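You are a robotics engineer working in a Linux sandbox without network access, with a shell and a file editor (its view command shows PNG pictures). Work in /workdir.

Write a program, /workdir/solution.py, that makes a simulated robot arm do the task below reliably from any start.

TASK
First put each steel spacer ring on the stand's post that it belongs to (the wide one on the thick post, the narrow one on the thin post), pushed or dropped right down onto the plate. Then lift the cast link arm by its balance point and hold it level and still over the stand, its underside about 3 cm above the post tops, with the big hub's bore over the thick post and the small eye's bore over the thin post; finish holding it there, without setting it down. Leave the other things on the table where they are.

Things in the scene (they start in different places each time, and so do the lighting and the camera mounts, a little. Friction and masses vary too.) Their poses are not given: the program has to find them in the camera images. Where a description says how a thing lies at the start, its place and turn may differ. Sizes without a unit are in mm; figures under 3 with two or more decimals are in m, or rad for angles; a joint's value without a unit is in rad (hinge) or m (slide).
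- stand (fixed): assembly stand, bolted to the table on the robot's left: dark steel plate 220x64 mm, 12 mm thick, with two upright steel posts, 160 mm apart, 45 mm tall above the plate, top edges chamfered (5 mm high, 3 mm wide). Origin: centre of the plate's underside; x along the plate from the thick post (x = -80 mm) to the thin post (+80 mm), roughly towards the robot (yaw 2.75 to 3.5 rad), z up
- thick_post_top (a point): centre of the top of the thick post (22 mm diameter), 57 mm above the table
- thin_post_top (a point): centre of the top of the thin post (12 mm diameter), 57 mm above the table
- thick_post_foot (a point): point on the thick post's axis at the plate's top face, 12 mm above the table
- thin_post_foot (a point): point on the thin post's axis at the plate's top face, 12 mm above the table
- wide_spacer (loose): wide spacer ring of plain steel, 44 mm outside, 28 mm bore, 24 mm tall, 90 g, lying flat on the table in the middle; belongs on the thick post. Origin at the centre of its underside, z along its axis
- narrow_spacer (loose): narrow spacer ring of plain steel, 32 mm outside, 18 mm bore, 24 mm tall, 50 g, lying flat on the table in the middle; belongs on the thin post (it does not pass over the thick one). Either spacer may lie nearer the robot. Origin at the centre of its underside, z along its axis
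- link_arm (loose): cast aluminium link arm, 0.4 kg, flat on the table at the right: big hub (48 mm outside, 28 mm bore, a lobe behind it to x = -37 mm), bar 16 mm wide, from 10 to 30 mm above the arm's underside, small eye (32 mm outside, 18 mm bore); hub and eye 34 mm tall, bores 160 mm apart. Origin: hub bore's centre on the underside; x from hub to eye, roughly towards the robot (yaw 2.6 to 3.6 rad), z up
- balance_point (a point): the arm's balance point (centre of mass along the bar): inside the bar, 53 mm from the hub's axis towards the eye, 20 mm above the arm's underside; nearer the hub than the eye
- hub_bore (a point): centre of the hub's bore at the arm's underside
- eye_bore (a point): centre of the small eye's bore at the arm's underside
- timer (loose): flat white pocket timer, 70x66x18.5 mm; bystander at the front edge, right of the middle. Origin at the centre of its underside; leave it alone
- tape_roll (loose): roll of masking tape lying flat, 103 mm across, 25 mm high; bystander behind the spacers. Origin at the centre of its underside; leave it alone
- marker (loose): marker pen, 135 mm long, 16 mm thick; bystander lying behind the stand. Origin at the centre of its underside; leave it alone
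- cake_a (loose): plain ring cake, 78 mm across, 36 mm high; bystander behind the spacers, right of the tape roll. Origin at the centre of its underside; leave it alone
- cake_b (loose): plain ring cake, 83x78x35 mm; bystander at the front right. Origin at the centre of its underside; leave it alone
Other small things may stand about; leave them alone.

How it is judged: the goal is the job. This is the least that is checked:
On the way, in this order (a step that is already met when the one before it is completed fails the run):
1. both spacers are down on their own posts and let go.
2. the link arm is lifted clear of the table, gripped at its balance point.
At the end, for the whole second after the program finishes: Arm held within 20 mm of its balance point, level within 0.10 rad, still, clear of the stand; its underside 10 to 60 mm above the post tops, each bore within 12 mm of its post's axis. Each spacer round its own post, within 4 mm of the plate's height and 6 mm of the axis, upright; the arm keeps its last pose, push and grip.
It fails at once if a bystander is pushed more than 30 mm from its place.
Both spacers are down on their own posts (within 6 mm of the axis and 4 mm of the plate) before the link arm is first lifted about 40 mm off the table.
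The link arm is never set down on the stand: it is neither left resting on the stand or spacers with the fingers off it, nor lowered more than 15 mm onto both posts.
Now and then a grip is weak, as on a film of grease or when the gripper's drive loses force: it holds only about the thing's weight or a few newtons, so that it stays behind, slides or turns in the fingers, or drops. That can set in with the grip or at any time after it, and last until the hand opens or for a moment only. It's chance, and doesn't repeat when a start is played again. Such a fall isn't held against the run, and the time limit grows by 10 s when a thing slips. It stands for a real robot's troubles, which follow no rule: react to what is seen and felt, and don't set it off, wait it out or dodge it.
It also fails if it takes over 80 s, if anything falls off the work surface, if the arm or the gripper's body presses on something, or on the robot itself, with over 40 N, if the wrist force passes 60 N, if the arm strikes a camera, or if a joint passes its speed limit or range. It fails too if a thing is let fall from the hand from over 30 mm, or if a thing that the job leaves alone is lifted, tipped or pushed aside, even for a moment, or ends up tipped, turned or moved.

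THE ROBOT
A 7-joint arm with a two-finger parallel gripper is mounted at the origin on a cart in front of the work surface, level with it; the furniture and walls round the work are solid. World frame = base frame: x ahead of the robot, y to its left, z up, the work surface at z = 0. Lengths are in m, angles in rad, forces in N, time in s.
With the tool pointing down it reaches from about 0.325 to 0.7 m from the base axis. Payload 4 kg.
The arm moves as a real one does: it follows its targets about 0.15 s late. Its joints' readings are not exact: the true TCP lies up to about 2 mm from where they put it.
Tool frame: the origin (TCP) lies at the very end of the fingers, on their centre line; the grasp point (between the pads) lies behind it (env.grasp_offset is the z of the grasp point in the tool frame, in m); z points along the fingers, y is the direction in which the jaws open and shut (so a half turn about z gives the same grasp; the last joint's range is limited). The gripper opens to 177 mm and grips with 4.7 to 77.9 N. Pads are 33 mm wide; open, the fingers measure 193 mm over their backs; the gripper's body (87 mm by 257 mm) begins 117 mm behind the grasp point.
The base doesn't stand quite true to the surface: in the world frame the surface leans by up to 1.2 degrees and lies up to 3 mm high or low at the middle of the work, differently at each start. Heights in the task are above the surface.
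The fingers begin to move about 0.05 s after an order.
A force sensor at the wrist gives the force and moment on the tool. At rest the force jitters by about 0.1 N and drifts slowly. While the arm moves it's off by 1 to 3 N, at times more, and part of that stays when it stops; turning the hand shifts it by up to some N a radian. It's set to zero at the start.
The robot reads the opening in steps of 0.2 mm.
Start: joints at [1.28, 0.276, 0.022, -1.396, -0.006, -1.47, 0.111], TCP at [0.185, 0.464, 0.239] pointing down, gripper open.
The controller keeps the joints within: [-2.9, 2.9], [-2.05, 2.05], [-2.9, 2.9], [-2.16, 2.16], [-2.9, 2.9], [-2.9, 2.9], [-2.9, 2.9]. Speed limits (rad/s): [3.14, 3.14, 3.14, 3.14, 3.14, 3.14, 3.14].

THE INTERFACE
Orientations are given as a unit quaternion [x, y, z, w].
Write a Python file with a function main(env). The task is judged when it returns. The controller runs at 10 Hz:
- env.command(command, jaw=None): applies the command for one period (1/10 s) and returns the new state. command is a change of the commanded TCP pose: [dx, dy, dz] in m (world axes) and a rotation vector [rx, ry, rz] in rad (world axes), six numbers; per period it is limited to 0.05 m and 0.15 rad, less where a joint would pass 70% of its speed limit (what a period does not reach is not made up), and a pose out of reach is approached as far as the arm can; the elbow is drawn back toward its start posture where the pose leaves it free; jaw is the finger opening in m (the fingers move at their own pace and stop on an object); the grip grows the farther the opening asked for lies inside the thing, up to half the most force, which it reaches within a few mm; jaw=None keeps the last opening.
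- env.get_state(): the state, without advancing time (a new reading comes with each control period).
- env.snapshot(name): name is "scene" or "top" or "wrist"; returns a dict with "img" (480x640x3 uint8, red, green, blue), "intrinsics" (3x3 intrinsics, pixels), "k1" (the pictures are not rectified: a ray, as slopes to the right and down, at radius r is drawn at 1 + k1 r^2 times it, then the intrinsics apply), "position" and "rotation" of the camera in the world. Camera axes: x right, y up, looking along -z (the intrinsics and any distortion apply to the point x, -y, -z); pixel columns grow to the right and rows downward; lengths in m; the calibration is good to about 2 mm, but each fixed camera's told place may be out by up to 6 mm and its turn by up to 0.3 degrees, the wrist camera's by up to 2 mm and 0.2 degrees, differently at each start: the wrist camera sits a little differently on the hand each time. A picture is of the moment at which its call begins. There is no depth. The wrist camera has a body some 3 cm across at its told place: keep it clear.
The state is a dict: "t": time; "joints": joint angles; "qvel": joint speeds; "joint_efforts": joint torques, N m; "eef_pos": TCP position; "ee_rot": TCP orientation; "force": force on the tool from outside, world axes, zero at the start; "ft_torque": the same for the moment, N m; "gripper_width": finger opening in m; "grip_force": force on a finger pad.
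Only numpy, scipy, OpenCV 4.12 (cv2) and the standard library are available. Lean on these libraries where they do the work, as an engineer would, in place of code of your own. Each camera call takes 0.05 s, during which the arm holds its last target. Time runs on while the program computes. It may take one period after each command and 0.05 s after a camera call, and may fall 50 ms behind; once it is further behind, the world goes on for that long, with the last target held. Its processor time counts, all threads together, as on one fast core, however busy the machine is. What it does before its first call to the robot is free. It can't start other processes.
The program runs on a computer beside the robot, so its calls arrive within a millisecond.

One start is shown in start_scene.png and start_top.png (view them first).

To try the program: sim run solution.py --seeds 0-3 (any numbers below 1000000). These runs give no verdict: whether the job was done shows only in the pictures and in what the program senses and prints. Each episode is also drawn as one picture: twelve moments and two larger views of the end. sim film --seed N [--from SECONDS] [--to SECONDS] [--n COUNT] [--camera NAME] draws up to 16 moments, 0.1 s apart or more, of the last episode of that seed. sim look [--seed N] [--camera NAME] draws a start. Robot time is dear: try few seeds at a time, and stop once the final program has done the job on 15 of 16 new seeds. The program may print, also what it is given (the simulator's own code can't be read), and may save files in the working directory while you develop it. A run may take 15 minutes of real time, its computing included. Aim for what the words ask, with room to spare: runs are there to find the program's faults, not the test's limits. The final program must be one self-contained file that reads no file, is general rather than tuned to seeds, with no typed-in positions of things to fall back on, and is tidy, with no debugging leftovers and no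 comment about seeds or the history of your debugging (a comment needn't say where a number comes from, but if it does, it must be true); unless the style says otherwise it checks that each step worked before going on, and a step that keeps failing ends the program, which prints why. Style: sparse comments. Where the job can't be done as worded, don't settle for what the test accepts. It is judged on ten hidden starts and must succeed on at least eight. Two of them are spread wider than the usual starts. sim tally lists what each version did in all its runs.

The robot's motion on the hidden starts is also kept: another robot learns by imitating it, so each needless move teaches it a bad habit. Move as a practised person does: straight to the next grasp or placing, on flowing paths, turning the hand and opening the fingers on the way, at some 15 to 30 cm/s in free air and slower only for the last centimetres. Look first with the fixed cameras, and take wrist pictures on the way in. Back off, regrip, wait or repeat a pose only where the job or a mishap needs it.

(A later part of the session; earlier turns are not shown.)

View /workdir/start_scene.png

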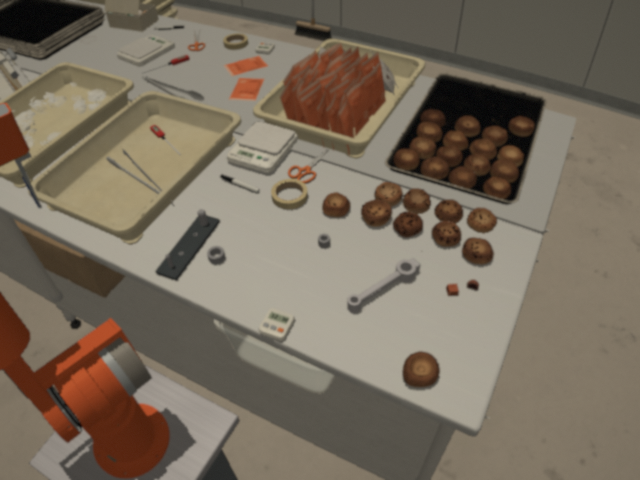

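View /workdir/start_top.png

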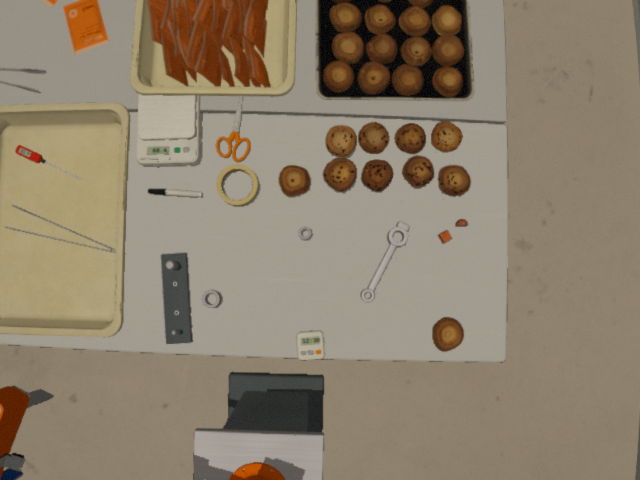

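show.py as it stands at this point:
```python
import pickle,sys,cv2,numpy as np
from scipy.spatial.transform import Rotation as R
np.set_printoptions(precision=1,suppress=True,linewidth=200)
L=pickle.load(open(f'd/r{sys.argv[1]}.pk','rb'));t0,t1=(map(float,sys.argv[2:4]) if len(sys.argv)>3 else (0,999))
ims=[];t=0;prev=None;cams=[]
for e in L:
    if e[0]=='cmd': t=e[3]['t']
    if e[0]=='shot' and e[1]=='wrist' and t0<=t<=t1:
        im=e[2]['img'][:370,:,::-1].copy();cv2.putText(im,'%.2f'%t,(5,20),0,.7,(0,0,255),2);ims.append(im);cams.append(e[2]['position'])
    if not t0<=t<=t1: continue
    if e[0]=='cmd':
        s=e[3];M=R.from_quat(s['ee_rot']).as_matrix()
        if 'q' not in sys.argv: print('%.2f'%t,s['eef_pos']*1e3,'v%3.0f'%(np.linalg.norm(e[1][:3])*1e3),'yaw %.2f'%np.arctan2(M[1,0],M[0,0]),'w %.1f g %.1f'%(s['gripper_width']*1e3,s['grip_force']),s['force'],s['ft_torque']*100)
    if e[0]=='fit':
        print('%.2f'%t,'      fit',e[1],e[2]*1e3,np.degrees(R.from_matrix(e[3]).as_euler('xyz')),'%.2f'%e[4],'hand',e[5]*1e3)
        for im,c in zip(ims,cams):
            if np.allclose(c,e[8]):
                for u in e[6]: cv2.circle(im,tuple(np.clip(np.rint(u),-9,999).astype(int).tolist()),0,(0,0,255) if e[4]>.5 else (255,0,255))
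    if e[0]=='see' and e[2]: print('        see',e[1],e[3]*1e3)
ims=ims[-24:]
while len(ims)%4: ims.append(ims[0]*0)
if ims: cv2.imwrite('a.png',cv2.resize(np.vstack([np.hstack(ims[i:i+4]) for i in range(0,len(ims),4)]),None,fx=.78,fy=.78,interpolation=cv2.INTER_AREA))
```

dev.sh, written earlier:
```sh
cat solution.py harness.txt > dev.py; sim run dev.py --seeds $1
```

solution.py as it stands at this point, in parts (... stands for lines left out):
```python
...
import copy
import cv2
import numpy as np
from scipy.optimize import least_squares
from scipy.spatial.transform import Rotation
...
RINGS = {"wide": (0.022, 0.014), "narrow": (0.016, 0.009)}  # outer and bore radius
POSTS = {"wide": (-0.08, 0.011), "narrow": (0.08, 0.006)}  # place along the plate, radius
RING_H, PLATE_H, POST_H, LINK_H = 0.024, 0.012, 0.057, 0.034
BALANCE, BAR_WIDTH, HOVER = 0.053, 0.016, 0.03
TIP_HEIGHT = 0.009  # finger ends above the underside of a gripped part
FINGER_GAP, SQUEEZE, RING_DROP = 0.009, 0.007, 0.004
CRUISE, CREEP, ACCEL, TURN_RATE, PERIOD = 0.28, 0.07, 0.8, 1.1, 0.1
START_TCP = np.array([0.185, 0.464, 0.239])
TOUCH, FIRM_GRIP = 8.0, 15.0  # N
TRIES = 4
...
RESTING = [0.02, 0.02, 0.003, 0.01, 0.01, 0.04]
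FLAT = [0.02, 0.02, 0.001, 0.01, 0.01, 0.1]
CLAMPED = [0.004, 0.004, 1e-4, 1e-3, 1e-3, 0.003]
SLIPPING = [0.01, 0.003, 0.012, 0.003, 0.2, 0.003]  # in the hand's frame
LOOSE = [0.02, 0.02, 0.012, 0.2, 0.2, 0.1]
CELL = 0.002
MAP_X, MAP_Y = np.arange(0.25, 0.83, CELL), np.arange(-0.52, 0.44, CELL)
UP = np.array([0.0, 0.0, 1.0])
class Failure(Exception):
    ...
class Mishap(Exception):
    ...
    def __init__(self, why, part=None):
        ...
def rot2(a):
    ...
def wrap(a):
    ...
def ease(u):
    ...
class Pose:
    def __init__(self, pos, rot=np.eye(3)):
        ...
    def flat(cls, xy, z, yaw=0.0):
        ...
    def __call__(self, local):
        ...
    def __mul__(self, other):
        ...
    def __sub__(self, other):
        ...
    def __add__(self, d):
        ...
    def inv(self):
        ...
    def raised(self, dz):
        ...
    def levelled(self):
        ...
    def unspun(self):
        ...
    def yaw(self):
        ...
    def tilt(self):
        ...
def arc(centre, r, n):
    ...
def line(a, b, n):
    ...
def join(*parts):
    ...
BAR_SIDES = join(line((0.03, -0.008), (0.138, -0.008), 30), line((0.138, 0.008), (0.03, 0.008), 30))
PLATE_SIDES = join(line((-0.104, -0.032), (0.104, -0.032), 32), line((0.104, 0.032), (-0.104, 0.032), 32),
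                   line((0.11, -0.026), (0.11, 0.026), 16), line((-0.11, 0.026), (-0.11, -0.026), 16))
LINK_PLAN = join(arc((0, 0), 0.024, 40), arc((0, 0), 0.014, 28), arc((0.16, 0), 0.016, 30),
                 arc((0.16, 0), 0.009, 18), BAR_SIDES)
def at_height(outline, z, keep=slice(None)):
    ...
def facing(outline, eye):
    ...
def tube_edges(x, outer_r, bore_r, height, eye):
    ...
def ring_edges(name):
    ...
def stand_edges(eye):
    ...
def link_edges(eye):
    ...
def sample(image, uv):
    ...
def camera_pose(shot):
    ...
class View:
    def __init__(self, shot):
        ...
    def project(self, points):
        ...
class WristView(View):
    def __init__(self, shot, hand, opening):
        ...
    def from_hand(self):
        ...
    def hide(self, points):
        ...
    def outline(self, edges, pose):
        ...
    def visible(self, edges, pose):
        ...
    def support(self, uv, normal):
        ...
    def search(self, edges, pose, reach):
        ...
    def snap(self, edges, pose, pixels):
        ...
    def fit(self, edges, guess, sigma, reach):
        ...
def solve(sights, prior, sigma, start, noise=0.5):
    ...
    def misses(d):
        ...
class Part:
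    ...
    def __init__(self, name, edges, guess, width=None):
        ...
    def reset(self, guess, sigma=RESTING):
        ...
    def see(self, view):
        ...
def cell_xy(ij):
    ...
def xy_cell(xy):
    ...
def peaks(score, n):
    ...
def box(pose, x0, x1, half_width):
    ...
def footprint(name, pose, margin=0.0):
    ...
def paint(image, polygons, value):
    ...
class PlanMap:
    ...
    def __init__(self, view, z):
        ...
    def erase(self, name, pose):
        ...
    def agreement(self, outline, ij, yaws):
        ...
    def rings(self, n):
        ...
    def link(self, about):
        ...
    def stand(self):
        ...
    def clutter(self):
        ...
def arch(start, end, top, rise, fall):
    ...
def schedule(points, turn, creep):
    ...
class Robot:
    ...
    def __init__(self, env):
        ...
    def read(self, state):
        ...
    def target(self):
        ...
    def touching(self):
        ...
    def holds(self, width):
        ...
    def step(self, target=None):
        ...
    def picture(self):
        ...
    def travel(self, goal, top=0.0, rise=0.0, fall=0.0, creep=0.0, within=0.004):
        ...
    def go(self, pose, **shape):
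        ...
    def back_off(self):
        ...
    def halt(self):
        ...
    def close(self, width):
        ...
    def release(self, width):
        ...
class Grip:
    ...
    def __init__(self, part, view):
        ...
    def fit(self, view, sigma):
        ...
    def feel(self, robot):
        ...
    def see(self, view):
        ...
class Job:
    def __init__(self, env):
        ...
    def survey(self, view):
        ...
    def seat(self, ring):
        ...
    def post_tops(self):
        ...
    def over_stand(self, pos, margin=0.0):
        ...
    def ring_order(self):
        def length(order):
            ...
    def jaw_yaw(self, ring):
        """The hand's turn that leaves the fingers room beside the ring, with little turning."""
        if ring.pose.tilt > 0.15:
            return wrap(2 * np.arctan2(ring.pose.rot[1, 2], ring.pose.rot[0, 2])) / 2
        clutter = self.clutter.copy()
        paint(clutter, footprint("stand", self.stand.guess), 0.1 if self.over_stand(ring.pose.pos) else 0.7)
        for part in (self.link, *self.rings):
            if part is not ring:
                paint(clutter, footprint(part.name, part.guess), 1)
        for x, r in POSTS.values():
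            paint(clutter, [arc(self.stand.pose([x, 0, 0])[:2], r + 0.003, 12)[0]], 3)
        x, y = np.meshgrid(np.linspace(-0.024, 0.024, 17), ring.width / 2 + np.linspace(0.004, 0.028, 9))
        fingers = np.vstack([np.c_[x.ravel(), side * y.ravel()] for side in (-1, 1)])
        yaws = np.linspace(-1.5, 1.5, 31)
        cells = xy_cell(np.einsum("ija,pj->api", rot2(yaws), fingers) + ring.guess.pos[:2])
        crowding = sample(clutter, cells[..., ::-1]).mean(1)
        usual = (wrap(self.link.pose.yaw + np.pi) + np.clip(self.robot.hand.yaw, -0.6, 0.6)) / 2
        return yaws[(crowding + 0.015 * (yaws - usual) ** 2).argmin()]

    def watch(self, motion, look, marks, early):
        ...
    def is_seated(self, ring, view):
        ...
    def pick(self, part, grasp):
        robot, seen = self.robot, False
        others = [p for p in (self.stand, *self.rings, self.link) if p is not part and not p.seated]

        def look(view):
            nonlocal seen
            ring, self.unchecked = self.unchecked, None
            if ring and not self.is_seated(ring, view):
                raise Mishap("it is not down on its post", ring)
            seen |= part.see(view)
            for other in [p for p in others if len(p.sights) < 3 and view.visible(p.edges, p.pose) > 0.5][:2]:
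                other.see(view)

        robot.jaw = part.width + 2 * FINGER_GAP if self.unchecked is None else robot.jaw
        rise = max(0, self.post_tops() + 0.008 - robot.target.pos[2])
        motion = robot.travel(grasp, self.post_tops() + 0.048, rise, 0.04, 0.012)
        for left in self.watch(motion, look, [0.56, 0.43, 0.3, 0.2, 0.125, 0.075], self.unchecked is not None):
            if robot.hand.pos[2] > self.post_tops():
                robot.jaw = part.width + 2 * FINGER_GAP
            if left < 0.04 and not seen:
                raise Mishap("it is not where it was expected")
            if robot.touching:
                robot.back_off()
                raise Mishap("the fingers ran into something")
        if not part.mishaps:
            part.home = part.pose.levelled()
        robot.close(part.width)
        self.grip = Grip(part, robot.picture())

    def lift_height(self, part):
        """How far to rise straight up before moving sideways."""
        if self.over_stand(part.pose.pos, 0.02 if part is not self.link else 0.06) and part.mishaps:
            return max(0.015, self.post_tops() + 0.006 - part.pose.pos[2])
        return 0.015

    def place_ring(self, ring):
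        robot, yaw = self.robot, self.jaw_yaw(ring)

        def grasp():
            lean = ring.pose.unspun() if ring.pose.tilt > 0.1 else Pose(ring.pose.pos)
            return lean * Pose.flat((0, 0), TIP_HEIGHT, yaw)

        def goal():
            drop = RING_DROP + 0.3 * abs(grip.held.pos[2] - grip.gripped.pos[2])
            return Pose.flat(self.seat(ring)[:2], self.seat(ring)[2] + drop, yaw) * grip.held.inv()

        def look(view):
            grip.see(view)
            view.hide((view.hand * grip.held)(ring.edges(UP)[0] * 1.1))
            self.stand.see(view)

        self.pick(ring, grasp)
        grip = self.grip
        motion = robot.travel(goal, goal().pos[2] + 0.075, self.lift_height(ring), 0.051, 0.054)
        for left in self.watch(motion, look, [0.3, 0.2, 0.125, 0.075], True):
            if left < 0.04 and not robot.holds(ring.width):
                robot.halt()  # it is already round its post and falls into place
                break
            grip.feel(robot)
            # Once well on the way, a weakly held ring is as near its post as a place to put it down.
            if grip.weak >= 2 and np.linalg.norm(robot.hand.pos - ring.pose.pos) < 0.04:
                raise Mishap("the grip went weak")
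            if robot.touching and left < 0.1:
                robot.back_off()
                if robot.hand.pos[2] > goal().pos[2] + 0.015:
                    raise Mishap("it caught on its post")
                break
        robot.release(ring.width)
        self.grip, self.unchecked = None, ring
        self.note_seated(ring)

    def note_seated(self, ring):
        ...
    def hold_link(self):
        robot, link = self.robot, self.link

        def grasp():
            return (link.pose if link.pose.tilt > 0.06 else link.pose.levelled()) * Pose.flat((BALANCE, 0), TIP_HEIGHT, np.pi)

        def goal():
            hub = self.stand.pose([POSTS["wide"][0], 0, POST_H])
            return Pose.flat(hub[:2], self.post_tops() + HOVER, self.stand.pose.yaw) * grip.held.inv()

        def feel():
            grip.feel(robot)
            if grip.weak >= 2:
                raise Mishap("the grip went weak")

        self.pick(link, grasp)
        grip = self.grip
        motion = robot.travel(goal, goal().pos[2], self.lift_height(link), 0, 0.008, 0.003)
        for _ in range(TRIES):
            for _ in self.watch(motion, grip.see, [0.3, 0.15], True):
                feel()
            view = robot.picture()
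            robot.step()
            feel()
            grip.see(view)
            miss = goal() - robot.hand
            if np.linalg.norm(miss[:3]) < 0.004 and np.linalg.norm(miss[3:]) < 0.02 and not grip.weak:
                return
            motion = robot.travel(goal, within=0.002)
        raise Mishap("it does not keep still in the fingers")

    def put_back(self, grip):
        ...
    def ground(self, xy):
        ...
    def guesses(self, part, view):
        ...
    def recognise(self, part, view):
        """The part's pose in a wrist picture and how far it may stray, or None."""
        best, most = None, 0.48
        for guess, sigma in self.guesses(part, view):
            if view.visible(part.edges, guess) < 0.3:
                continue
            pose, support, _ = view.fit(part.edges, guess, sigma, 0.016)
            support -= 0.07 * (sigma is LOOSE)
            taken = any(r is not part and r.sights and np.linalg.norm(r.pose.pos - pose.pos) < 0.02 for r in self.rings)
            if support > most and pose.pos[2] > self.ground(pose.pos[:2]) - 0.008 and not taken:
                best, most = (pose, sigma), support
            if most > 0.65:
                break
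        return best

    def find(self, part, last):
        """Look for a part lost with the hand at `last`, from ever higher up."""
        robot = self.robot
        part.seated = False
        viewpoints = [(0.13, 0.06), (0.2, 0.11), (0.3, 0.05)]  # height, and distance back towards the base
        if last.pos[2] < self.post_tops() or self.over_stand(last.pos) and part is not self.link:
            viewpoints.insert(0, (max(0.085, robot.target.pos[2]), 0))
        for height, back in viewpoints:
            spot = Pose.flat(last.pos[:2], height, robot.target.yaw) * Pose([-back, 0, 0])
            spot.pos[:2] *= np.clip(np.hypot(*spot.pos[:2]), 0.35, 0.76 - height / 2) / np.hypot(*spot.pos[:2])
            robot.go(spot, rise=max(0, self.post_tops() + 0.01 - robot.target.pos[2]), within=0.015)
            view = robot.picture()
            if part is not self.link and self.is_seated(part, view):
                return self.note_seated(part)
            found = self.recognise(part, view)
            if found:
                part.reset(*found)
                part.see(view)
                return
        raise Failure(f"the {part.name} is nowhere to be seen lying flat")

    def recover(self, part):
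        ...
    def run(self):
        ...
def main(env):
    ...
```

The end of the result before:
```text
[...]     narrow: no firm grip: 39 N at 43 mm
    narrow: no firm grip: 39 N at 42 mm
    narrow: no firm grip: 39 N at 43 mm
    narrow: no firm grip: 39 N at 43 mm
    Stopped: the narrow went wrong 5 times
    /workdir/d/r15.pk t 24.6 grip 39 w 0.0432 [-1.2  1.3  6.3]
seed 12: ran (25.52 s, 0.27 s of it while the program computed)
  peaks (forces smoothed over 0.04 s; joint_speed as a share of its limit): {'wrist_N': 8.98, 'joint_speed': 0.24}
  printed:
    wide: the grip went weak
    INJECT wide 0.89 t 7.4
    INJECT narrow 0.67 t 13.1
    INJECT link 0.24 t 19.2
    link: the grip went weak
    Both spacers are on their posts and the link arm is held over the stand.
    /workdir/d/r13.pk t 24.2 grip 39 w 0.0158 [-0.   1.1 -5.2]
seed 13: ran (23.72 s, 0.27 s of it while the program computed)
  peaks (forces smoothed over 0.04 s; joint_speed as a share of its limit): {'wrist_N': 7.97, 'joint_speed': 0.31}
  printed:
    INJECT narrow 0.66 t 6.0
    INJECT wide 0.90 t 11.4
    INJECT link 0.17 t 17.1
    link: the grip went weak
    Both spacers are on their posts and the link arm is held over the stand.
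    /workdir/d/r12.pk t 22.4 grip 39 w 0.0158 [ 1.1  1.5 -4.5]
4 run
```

```bash
cd /workdir; python3 show.py 12 5.7 7.5;python3 show.py 12 16.8 20 | grep -v see;  python3 show.py 14 3.5 6; python3 show.py 15 12.5 17 q
```

View /workdir/a.png

```text
5.81 [540.3 107.4 104.6] v 27 yaw -0.01 w 31.0 g 38.9 [ 0.7  1.2 -0.3] [-8.1 -0.3 -2.3]
5.81       fit <lambda> [-1.1 -0.5 -8.1] [ 0. -0. -0.] 0.68 hand [-1.1 -0.5 -8.1]
5.81       fit stand_edges [594.  206.    3.9] [  0.4  -0.7 168.7] 0.98 hand [  45.6  133.7 -100.6]
        see stand [594.1 206.4   3.2]
5.91 [536.6 125.7 104.6] v 27 yaw -0.02 w 31.0 g 38.9 [ 0.4 -0.8  1. ] [-21.8  -4.8  -2. ]
6.06 [529.  161.  103.7] v 27 yaw -0.01 w 31.9 g 4.0 [ 1.8  1.1 -0.6] [-3.7 -3.9 -2.5]
6.06       fit <lambda> [-1.  -0.5 -8.1] [ 0.  0. -0.] 0.88 hand [-1.  -0.5 -8.1]
6.06       fit stand_edges [594.  205.8   4. ] [  0.4  -0.8 168.7] 0.95 hand [  56.1   81.2 -100.3]
        see stand [594.  206.    3.5]
6.16 [525.1 177.9 103.8] v 21 yaw -0.02 w 32.3 g 0.6 [ 2.6 -0.3 -0.1] [-15.9  -4.8  -3.4]
6.31 [518.6 206.9  98.8] v 14 yaw -0.01 w 31.0 g 39.0 [0.8 2.3 0.1] [ 9.3  4.3 -2.7]
6.31       fit <lambda> [-1.  -0.6 -8.1] [ 0.  0. -0.] 0.86 hand [-1.  -0.6 -8.1]
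6.31       fit stand_edges [593.9 205.8   3.9] [  0.1  -1.  168.7] 0.92 hand [ 68.4  29.  -99.8]
        see stand [593.8 205.8   3.9]
6.41 [519.  216.2  93.2] v  8 yaw -0.01 w 31.0 g 38.9 [1.2 2.1 0.6] [ 7.9  5.8 -2.5]
6.51 [519.7 222.1  85.3] v  7 yaw -0.01 w 31.0 g 38.9 [ 1.3  1.6 -0.9] [ 4.8 -0.9 -2.7]
6.61 [518.5 222.6  77.1] v  7 yaw -0.01 w 31.0 g 38.9 [ 0.8  1.2 -1. ] [ 0.1  0.4 -1.5]
6.71 [517.8 222.7  69.5] v  7 yaw -0.01 w 31.0 g 38.9 [ 0.4  0.8 -0.6] [ 0.4  0.3 -3.1]
6.81 [517.3 223.1  62.3] v  7 yaw -0.01 w 31.0 g 38.9 [ 1.2  0.9 -0.1] [ 0.8  1.4 -1.6]
6.91 [517.  223.4  55.2] v  7 yaw -0.00 w 31.0 g 38.9 [ 0.4  1.3 -0.4] [ 1.2  1.6 -4.9]
7.01 [517.  223.1  48.3] v  7 yaw -0.00 w 31.0 g 38.9 [ 1.7  0.4 -0.5] [ 0.2  0.5 -3.6]
7.11 [517.  222.9  41.4] v  7 yaw -0.00 w 31.0 g 38.9 [ 1.   1.1 -0.5] [-1.3  0.7 -3.1]
7.21 [516.9 222.7  34.8] v  4 yaw -0.01 w 31.0 g 38.9 [ 1.1  1.2 -0.4] [-0.4  0.8 -4. ]
7.31 [516.8 222.5  30.3] v  0 yaw -0.01 w 31.0 g 38.9 [ 1.   1.1 -0.6] [-1.6  1.4 -2.6]
7.41 [517.  222.5  28.8] v  0 yaw -0.01 w 35.3 g 0.0 [0.9 1.1 0.2] [-0.6  0.8 -2.4]
16.86 [ 573.5 -234.4   97.3] v 27 yaw -0.51 w 15.8 g 38.9 [ 2.4  0.7 -3.7] [-14.1  -2.6  -4.4]
16.96 [ 575.6 -208.2  100.1] v 27 yaw -0.50 w 15.8 g 38.9 [ 2.   0.7 -4.2] [-1.8  2.  -3.6]
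17.06 [ 576.7 -180.9  100.6] v 27 yaw -0.48 w 15.8 g 38.9 [ 0.4  2.3 -4.7] [-0.2 14.9 -5. ]
17.16 [ 580.6 -154.   101.5] v 27 yaw -0.46 w 16.7 g 0.0 [ 1.2  1.2 -0.5] [-3.9  0.4 -5. ]
17.26 [ 584.3 -126.5  102.4] v 27 yaw -0.44 w 16.9 g 0.0 [1.4 1.3 0.7] [-1.5  0.7 -5.3]
17.36 [587.5 -99.2 102.5] v 12 yaw -0.42 w 13.1 g 0.0 [ 2.7  2.8 -0.5] [16.4 -3.  -4.6]
17.46 [589.  -82.9 102.1] v  5 yaw -0.40 w 9.4 g 0.0 [1.  1.9 0.1] [11.7 -1.  -4. ]
17.56 [588.8 -75.7 101.1] v  3 yaw -0.40 w 13.5 g 0.0 [1.8 1.7 0. ] [ 7.1 -2.3 -3.4]
17.66 [587.2 -74.7 101.2] v  9 yaw -0.40 w 29.3 g 0.0 [ 1.5  1.2 -0.3] [-0.8 -1.5 -4.3]
17.76 [582.1 -76.2 103.8] v 15 yaw -0.39 w 33.4 g 0.0 [ 2.2  1.  -0.3] [ 7.3 -5.4 -4.3]
17.86 [571.4 -82.  109.1] v 19 yaw -0.39 w 34.0 g 0.0 [1.1 1.  0.4] [ 1.8 -2.9 -5.3]
17.96 [557.9 -89.7 116.3] v 15 yaw -0.39 w 34.0 g 0.0 [0.9 0.5 0.5] [-3.3  2.3 -3.6]
18.06 [543.9 -96.5 122.9] v  9 yaw -0.40 w 34.0 g 0.0 [0.4 0.6 1.1] [-2.3 14.2 -5.2]
18.16 [ 535.2 -102.1  127.2] v  3 yaw -0.40 w 34.0 g 0.0 [1.4 0.4 0.5] [-2.5  4.1 -2.9]
18.16       fit link_edges [ 609.7 -311.6    3.5] [  0.    0.  150.3] 0.00 hand [ 150.1 -163.9 -123.9]
18.16       fit link_edges [ 627.9 -153.7    2.5] [ -0.3   0.6 154. ] 0.69 hand [ 105.4  -11.4 -124.8]
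18.16       fit link_edges [ 628.  -153.7    1.9] [ -0.7   0.9 153.9] 0.67 hand [ 105.4  -11.4 -125.3]
18.40 [ 529.6 -103.8  129.3] v  3 yaw -0.40 w 34.0 g 0.0 [ 1.4  1.4 -0.2] [-1.6 -2.  -4.6]
18.50 [ 530.  -103.2  128.5] v 10 yaw -0.40 w 34.0 g 0.0 [0.7 0.5 0.2] [-2.5  9.5 -4.4]
18.65 [ 536.8 -107.   122.3] v 14 yaw -0.40 w 34.0 g 0.0 [1.  0.7 0.7] [-0.6  7.9 -3.1]
18.65       fit link_edges [ 628.  -153.7    1.8] [ -0.9   0.9 153.8] 0.67 hand [ 110.1   -8.8 -126.6]
18.75 [ 545.2 -110.6  116. ] v  9 yaw -0.41 w 34.0 g 0.0 [1.5 1.4 0. ] [ 0.4 -4.1 -5.6]
18.85 [ 552.5 -115.3  110.4] v 10 yaw -0.43 w 34.0 g 0.0 [ 1.5  0.6 -0.1] [-1.6  1.5 -5.5]
18.95 [ 561.2 -120.5  106.5] v 12 yaw -0.44 w 34.0 g 0.0 [1.9 0.6 0.1] [-3.1 -0.2 -3.5]
19.05 [ 569.1 -124.5   99.4] v 15 yaw -0.45 w 34.0 g 0.0 [1.8 0.4 1. ] [-2.9 -1.1 -4.4]
19.20 [ 577.3 -128.6   84.3] v 20 yaw -0.46 w 34.0 g 0.0 [1.8 1.3 1.4] [-1.7  1.4 -3.5]
19.20       fit link_edges [ 628.1 -153.8    1.9] [ -1.    0.8 153.8] 0.75 hand [ 65.8  -0.5 -97.6]
19.30 [ 582.  -130.2   71. ] v 21 yaw -0.46 w 34.0 g 0.0 [1.9 0.9 3.4] [-1.7 -0.4 -4. ]
19.40 [ 584.3 -130.    52.2] v 15 yaw -0.46 w 34.0 g 0.0 [ 1.7  1.9 -0.5] [-1.6  0.4 -2.9]
19.50 [ 584.2 -129.3   36.1] v  8 yaw -0.46 w 34.0 g 0.0 [ 1.5  0.7 -0.8] [-1.3 -0.9 -4.6]
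19.60 [ 583.6 -129.    25. ] v  6 yaw -0.46 w 34.0 g 0.0 [ 1.8  1.3 -0.3] [ 0.5  0.2 -4.8]
19.70 [ 582.4 -129.8   17.4] v  3 yaw -0.46 w 34.0 g 0.0 [ 1.5  0.6 -0.5] [-1.6  0.6 -4.4]
19.80 [ 581.6 -130.2   12.8] v  0 yaw -0.46 w 34.0 g 0.0 [ 1.4  0.7 -0.2] [-1.8  1.8 -4.7]
19.90 [ 581.2 -130.4   11.2] v  0 yaw -0.46 w 29.7 g 0.0 [1.3 0.9 0.1] [-0.6  0.7 -3.8]
20.00 [ 580.8 -130.7   10.9] v  0 yaw -0.46 w 15.8 g 39.0 [1.9 3.3 2. ] [ 50.6 -11.3  -3. ]
3.54 [507.3 -84.4  39.6] v 10 yaw 0.39 w 50.1 g 0.0 [ 0.2  1.1 -1.2] [-1.9  0.8  0.9]
3.64 [506.8 -84.2  27.2] v  7 yaw 0.39 w 50.1 g 0.0 [ 0.7  0.1 -0.5] [-2.   1.7  1.5]
3.74 [506.2 -83.1  18.5] v  3 yaw 0.39 w 50.1 g 0.0 [0.9 0.6 0.2] [1.5 0.9 0.7]
3.84 [505.5 -82.2  13.3] v  0 yaw 0.40 w 50.1 g 0.0 [ 0.2 -0.1  0.1] [-2.4  1.2 -0.1]
3.94 [505.5 -81.3  11.4] v  0 yaw 0.40 w 45.6 g 0.0 [0.5 1.3 0.2] [ 4.5 -1.8  0.9]
4.04 [505.2 -82.4  10.3] v  0 yaw 0.40 w 30.6 g 39.1 [-0.8  1.4  5.6] [30.3 23.   0.9]
4.19 [505.7 -82.8  10.3] v  4 yaw 0.40 w 30.6 g 39.0 [-0.3  1.6  6.2] [33.6 17.8  1. ]
4.19       fit <lambda> [-0.8  2.1 -8.4] [0. 0. 0.] 0.85 hand [-0.8  2.1 -8.4]
4.19       fit <lambda> [ -1.5   1.9 -10.7] [ 0.   0.2 -0. ] 0.85 hand [ -1.5   1.9 -10.7]
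4.29 [505.4 -83.   11.6] v 11 yaw 0.40 w 30.8 g 5.3 [ 0.1  0.9 -1.2] [ 0.7 -1.3  1.3]
4.39 [502.9 -83.2  19.7] v 19 yaw 0.39 w 30.8 g 1.9 [-0.1  0.1 -1.1] [-1.9  1.3  0.9]
4.49 [502.7 -82.7  34.9] v  8 yaw 0.39 w 27.0 g 0.0 [-0.4  0.1  0.1] [-2.2 -1.   1.7]
4.59 [503.8 -82.   46.5] v  4 yaw 0.39 w 25.3 g 0.0 [ 0.4 -0.6  0.5] [-1.5  0.1  1. ]
4.69 [504.1 -81.6  53.2] v  4 yaw 0.39 w 29.3 g 0.0 [-0.2  0.2 -0.1] [ 0.3 -1.2 -1.7]
4.79 [503.9 -81.5  58.3] v 11 yaw 0.39 w 45.4 g 0.0 [-0.3  0.7 -1. ] [ 0.3 -1.8  0.4]
4.89 [504.2 -81.5  67.2] v 11 yaw 0.39 w 49.4 g 0.0 [-0.1  1.2 -0.3] [ 0.1 -1.8  0.3]
4.99 [504.7 -81.9  77.2] v  3 yaw 0.39 w 49.9 g 0.0 [-0.3  0.6  0.5] [-0.5 -1.8 -0.1]
4.99       fit <lambda> [468.1 106.2  17.2] [-0. -0. -0.] 0.09 hand [ 38.4 187.8 -60. ]
4.99       fit <lambda> [502.  -80.4   1.5] [ 0.2  0.2 -0.1] 0.84 hand [ -2.    2.5 -75.7]
4.99       fit <lambda> [501.8 -80.4   1.2] [ 0.4  0.3 -0.1] 0.84 hand [ -2.1   2.5 -76.1]
        see narrow [501.8 -80.4   1.2]
5.20 [503.1 -82.7  84.3] v  3 yaw 0.39 w 50.1 g 0.0 [-0.4  0.7 -0.5] [-1.4  0.3 -0.9]
5.30 [502.7 -82.6  87.4] v 10 yaw 0.39 w 50.1 g 0.0 [ 0.2  0.1 -0.7] [-0.6  2.2  0.7]
5.45 [503.3 -82.6  97.4] v 10 yaw 0.39 w 50.1 g 0.0 [ 0.5  0.3 -0.9] [-2.5 -2.8  1. ]
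5.45       fit <lambda> [501.8 -80.3   0.9] [ 0.5  0.3 -0.2] 0.86 hand [  0.2   2.4 -86.5]
        see narrow [501.8 -80.3   0.9]
5.55 [503.5 -82.1 103.6] v  7 yaw 0.39 w 50.1 g 0.0 [-0.1  0.6  0.9] [-2.4 -1.4 -0.4]
5.65 [504.4 -81.  103.3] v 15 yaw 0.38 w 50.1 g 0.0 [0.2 0.9 0.9] [-0.5 -2.2 -1.2]
5.75 [504.9 -80.8  93.5] v 22 yaw 0.37 w 50.1 g 0.0 [0.1 0.8 0.4] [-0.4  0.3  1.5]
5.90 [504.2 -81.   70.8] v 22 yaw 0.34 w 50.1 g 0.0 [-0.   1.3  1.1] [-1.6  0.8  1.9]
5.90       fit <lambda> [501.8 -80.3   0.6] [ 0.5  0.3 -0.4] 0.84 hand [ -3.3   2.  -92.9]
        see narrow [501.9 -80.2   1.2]
6.00 [504.4 -80.9  53.7] v 15 yaw 0.32 w 50.1 g 0.0 [-0.6  1.5  0.3] [-0.2  1.8 -1. ]
12.72       fit <lambda> [-1.2 -0.  -9.1] [-0. -0.  0.] 0.77 hand [-1.2 -0.  -9.1]
12.72       fit stand_edges [552.9 171.8  -3.7] [  0.7   0.  158.8] 0.86 hand [-70.5 201.3 -36.8]
        see stand [554.5 171.3  -3.2]
13.07       fit <lambda> [-1.3  0.  -9.1] [-0. -0.  0.] 0.86 hand [-1.3  0.  -9.1]
13.07       fit stand_edges [550.5 172.7  -4.6] [  0.6   0.4 158.8] 0.86 hand [-61.9 176.5 -90.7]
        see stand [555.  171.   -3.7]
14.27       fit <lambda> [479.2 197.2   6.8] [-0. -0.  0.] 0.01 hand [ -23.8  157.9 -118.4]
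14.27       fit <lambda> [714.2  27.8  -0.6] [ 0.   0.  -0.1] 0.00 hand [ 102.3 -102.8 -126.1]
14.27       fit <lambda> [629.1 145.4   9. ] [0.4 0.2 0. ] 0.80 hand [  83.4   41.2 -116.3]
14.27       fit <lambda> [629.3 145.5   9. ] [0.7 0.3 0. ] 0.80 hand [  83.6   41.2 -116.3]
        see narrow [629.2 145.5   9. ]
14.76       fit <lambda> [628.8 146.4   9. ] [1.1 0.5 0. ] 0.81 hand [  82.4   47.3 -121.2]
        see narrow [628.7 146.1   9.1]
14.76       fit link_edges [ 675.  -116.3   -4.2] [  0.3   0.2 149.5] 0.81 hand [  -1.  -206.  -134.5]
        see link [ 675.  -116.3   -4.2]
15.11       fit <lambda> [628.  145.8   9.1] [0.9 0.7 0.3] 0.83 hand [  49.1   39.4 -102.6]
        see narrow [628.4 146.    9.1]
15.11       fit link_edges [ 673.7 -118.2   -7. ] [  0.4   0.4 149.1] 0.87 hand [  11.5 -225.9 -118.3]
        see link [ 673.7 -115.7   -3.7]
15.56       fit <lambda> [624.4 145.    9.2] [ 0.9  0.6 -0.1] 0.73 hand [  5.7  17.8 -88.5]
        see narrow [627.2 146.    9.6]
15.56       fit link_edges [ 670.9 -114.5   -5.1] [ -0.2   0.6 149.9] 0.81 hand [  72.1 -237.3 -102.3]
        see link [ 672.9 -111.9    0.5]
```

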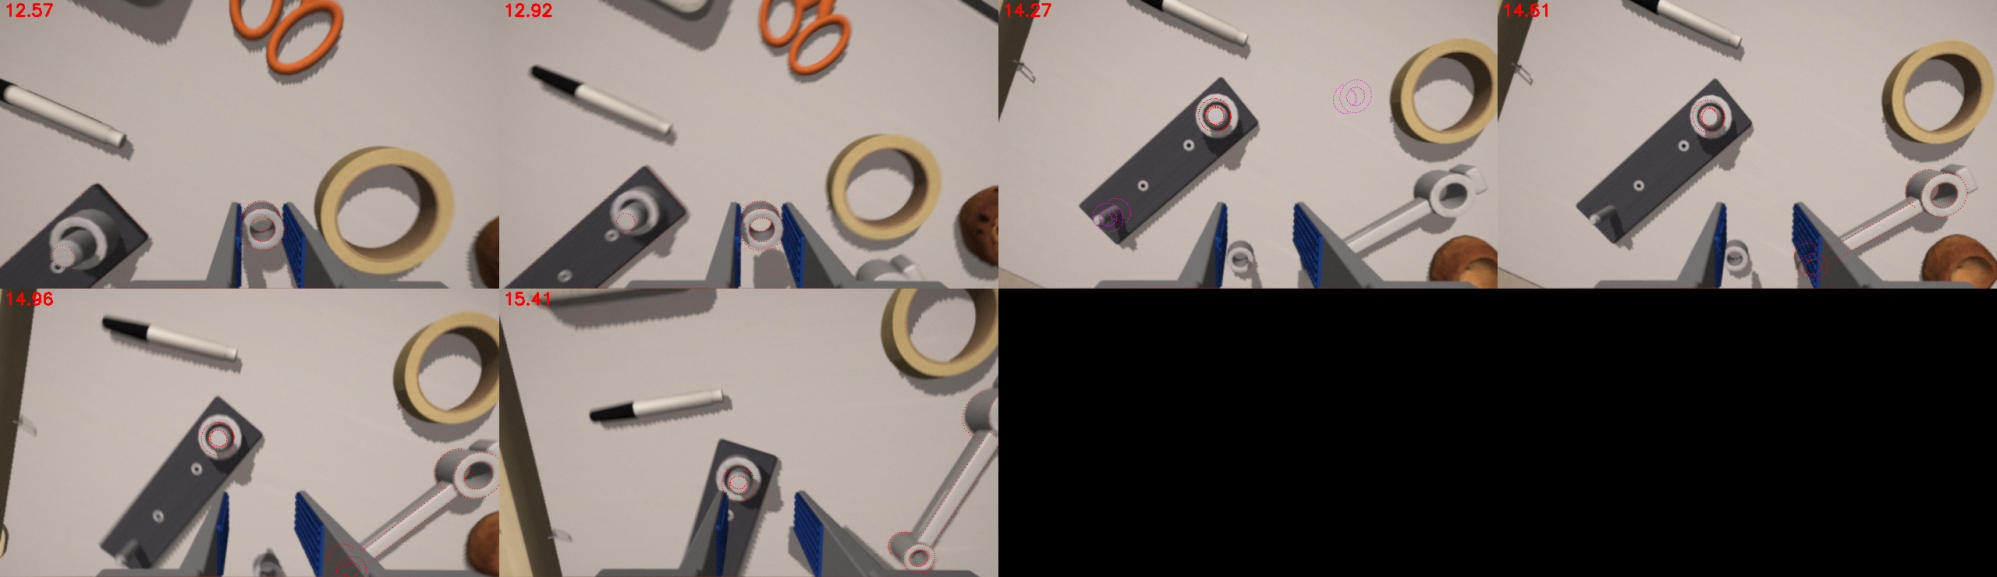

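```bash
cd /workdir; python3 - <<'E'
s=open('solution.py').read()
def rep(a,b):
    global s
    assert s.count(a)==1,a
    s=s.replace(a,b)
rep('''            taken = any(r is not part and r.sights and np.linalg.norm(r.pose.pos - pose.pos) < 0.02 for r in self.rings)
''','''            taken = any(np.linalg.norm((p - pose.pos)[:2]) < 0.025 for p in lookalikes)
''')
rep('''        best, most = None, 0.48
''','''        lookalikes = []
        if part is not self.link:
            lookalikes = [self.link.pose.pos, self.link.pose([0.16, 0, 0])]
            lookalikes += [r.pose.pos for r in self.rings if r is not part and (r.sights or r.seated)]
            lookalikes += [self.seat(r) for r in self.rings if r.width > part.width]
        best, most = None, 0.48
''')
rep('''        robot, seen = self.robot, False
''','''        robot, seen = self.robot, part.mishaps > 0 and len(part.sights) > 0
''')
rep('''        motion = robot.travel(grasp, self.post_tops() + 0.048, rise, 0.04, 0.012)
''','''        overhead = np.linalg.norm((grasp().pos - robot.target.pos)[:2]) < 0.005
        shape = {} if overhead else dict(top=self.post_tops() + 0.048, rise=rise, fall=self.upright_part(part, 0.04))
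        motion = robot.travel(grasp, creep=0.012, **shape)
''')
rep('''    def lift_height(self, part):
        """How far to rise straight up before moving sideways."""
        if self.over_stand(part.pose.pos, 0.02 if part is not self.link else 0.06) and part.mishaps:
            return max(0.015, self.post_tops() + 0.006 - part.pose.pos[2])
        return 0.015
''','''    def upright_part(self, part, usual):
        """How much of the path at a part must be upright: more if it has fallen near the posts."""
        if part.mishaps and self.over_stand(part.pose.pos, 0.06 if part is self.link else 0.02):
            return max(usual, self.post_tops() + 0.006 - part.pose.pos[2])
        return usual
''')
rep("self.lift_height(ring)","self.upright_part(ring, 0.015)");rep("self.lift_height(link)","self.upright_part(link, 0.015)")
rep('''        return yaws[(crowding''','''        usual = self.robot.target.yaw if ring.mishaps else usual
        return yaws[(crowding''')
rep('''        if last.pos[2] < self.post_tops() or self.over_stand(last.pos) and part is not self.link:
            viewpoints.insert(0, (max(0.085, robot.target.pos[2]), 0))
        for height, back in viewpoints:
            spot = Pose.flat(last.pos[:2], height, robot.target.yaw) * Pose([-back, 0, 0])
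            spot.pos[:2] *= np.clip(np.hypot(*spot.pos[:2]), 0.35, 0.76 - height / 2) / np.hypot(*spot.pos[:2])
            robot.go(spot, rise=max(0, self.post_tops() + 0.01 - robot.target.pos[2]), within=0.015)
''','''        if last.pos[2] < self.post_tops() and np.linalg.norm((last.pos - robot.target.pos)[:2]) < 0.02:
            viewpoints.insert(0, (max(part.pose.pos[2] + 0.05, robot.target.pos[2] + 0.001), 0))
        for height, back in viewpoints:
            spot, rise = robot.target.raised(height - robot.target.pos[2]), 0
            if back:
                spot = Pose.flat(last.pos[:2], height, robot.target.yaw) * Pose([-back, 0, 0])
                spot.pos[:2] *= np.clip(np.hypot(*spot.pos[:2]), 0.35, 0.76 - height / 2) / np.hypot(*spot.pos[:2])
                rise = max(0, self.post_tops() + 0.01 - robot.target.pos[2])
            robot.go(spot, rise=rise, within=0.015)
''')
open('solution.py','w').write(s)
E
sed -i 's/j.robot.opening+.0012/j.robot.opening+.003/' harness.txt
echo "dict(wide=(.3,.97),narrow=(.3,.97),link=(.7,.99))" > drop; sh dev.sh 14-19 | grep -v drawn
```

```text
seed 14: ran (21.27 s, 0.57 s of it while the program computed)
  peaks (forces smoothed over 0.04 s; joint_speed as a share of its limit): {'wrist_N': 9.32, 'joint_speed': 0.34}
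  printed:
    INJECT wide 0.40 t 4.8
    wide: it slipped out of the fingers
    narrow: it is not where it was expected
    INJECT narrow 0.60 t 16.8
    narrow: it has shifted in the fingers
    Stopped: the narrow is nowhere to be seen lying flat
    /workdir/d/r17.pk t 20.0 grip 0 w 0.0501 [-0.1  0.2  0.3]
seed 15: ran (32.58 s, 1.08 s of it while the program computed)
  peaks (forces smoothed over 0.04 s; joint_speed as a share of its limit): {'wrist_N': 9.17, 'joint_speed': 0.27}
  printed:
    INJECT narrow 0.92 t 5.8
    INJECT wide 0.65 t 10.2
    wide: it is not down on its post
    INJECT link 0.85 t 23.2
    link: the grip went weak
    Both spacers are on their posts and the link arm is held over the stand.
    /workdir/d/r19.pk t 31.2 grip 39 w 0.0158 [ 0.2 -0.7 -4.1]
seed 16: ran (22.65 s, 0.15 s of it while the program computed)
  peaks (forces smoothed over 0.04 s; joint_speed as a share of its limit): {'wrist_N': 8.68, 'joint_speed': 0.37}
  printed:
    INJECT narrow 0.93 t 4.9
    wide: it is not where it was expected
    INJECT wide 0.93 t 10.3
    INJECT link 0.92 t 17.6
    link: the grip went weak
    Both spacers are on their posts and the link arm is held over the stand.
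    /workdir/d/r18.pk t 21.3 grip 39 w 0.0158 [-1.6  1.2 -3.7]
seed 17: ran (22.94 s, 0.29 s of it while the program computed)
  peaks (forces smoothed over 0.04 s; joint_speed as a share of its limit): {'wrist_N': 7.04, 'joint_speed': 0.26}
  printed:
    INJECT narrow 0.92 t 5.2
    wide: it is not where it was expected
    INJECT wide 0.86 t 10.7
    INJECT link 0.70 t 16.9
    link: the grip went weak
    Both spacers are on their posts and the link arm is held over the stand.
    /workdir/d/r16.pk t 21.6 grip 39 w 0.0158 [ 1.1 -0.5 -4.4]
seed 18: ran (46.92 s, 3.62 s of it while the program computed)
  peaks (forces smoothed over 0.04 s; joint_speed as a share of its limit): {'wrist_N': 17.7, 'joint_speed': 0.3}
  printed:
    INJECT wide 0.57 t 4.7
    wide: it slipped out of the fingers
    INJECT narrow 0.40 t 14.5
    narrow: it slipped out of the fingers
    INJECT link 0.80 t 25.4
    link: the grip went weak
    link: no firm grip: 3 N at 9 mm
    link: no firm grip: 0 N at 9 mm
    link: no firm grip: 0 N at 9 mm
    link: no firm grip: 0 N at 9 mm
    Stopped: the link went wrong 5 times
    /workdir/d/r21.pk t 45.5 grip 0 w 0.0090 [1.5 0.4 0. ]
seed 19: ran (28.48 s, 0.28 s of it while the program computed)
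  peaks (forces smoothed over 0.04 s; joint_speed as a share of its limit): {'wrist_N': 9.44, 'joint_speed': 0.26}
  printed:
    INJECT wide 0.72 t 4.9
    wide: it slipped out of the fingers
    INJECT narrow 0.94 t 16.0
    INJECT link 0.86 t 22.3
    link: the grip went weak
    Both spacers are on their posts and the link arm is held over the stand.
    /workdir/d/r20.pk t 27.2 grip 39 w 0.0158 [ 0.2 -0.5 -4.1]
6 run
```

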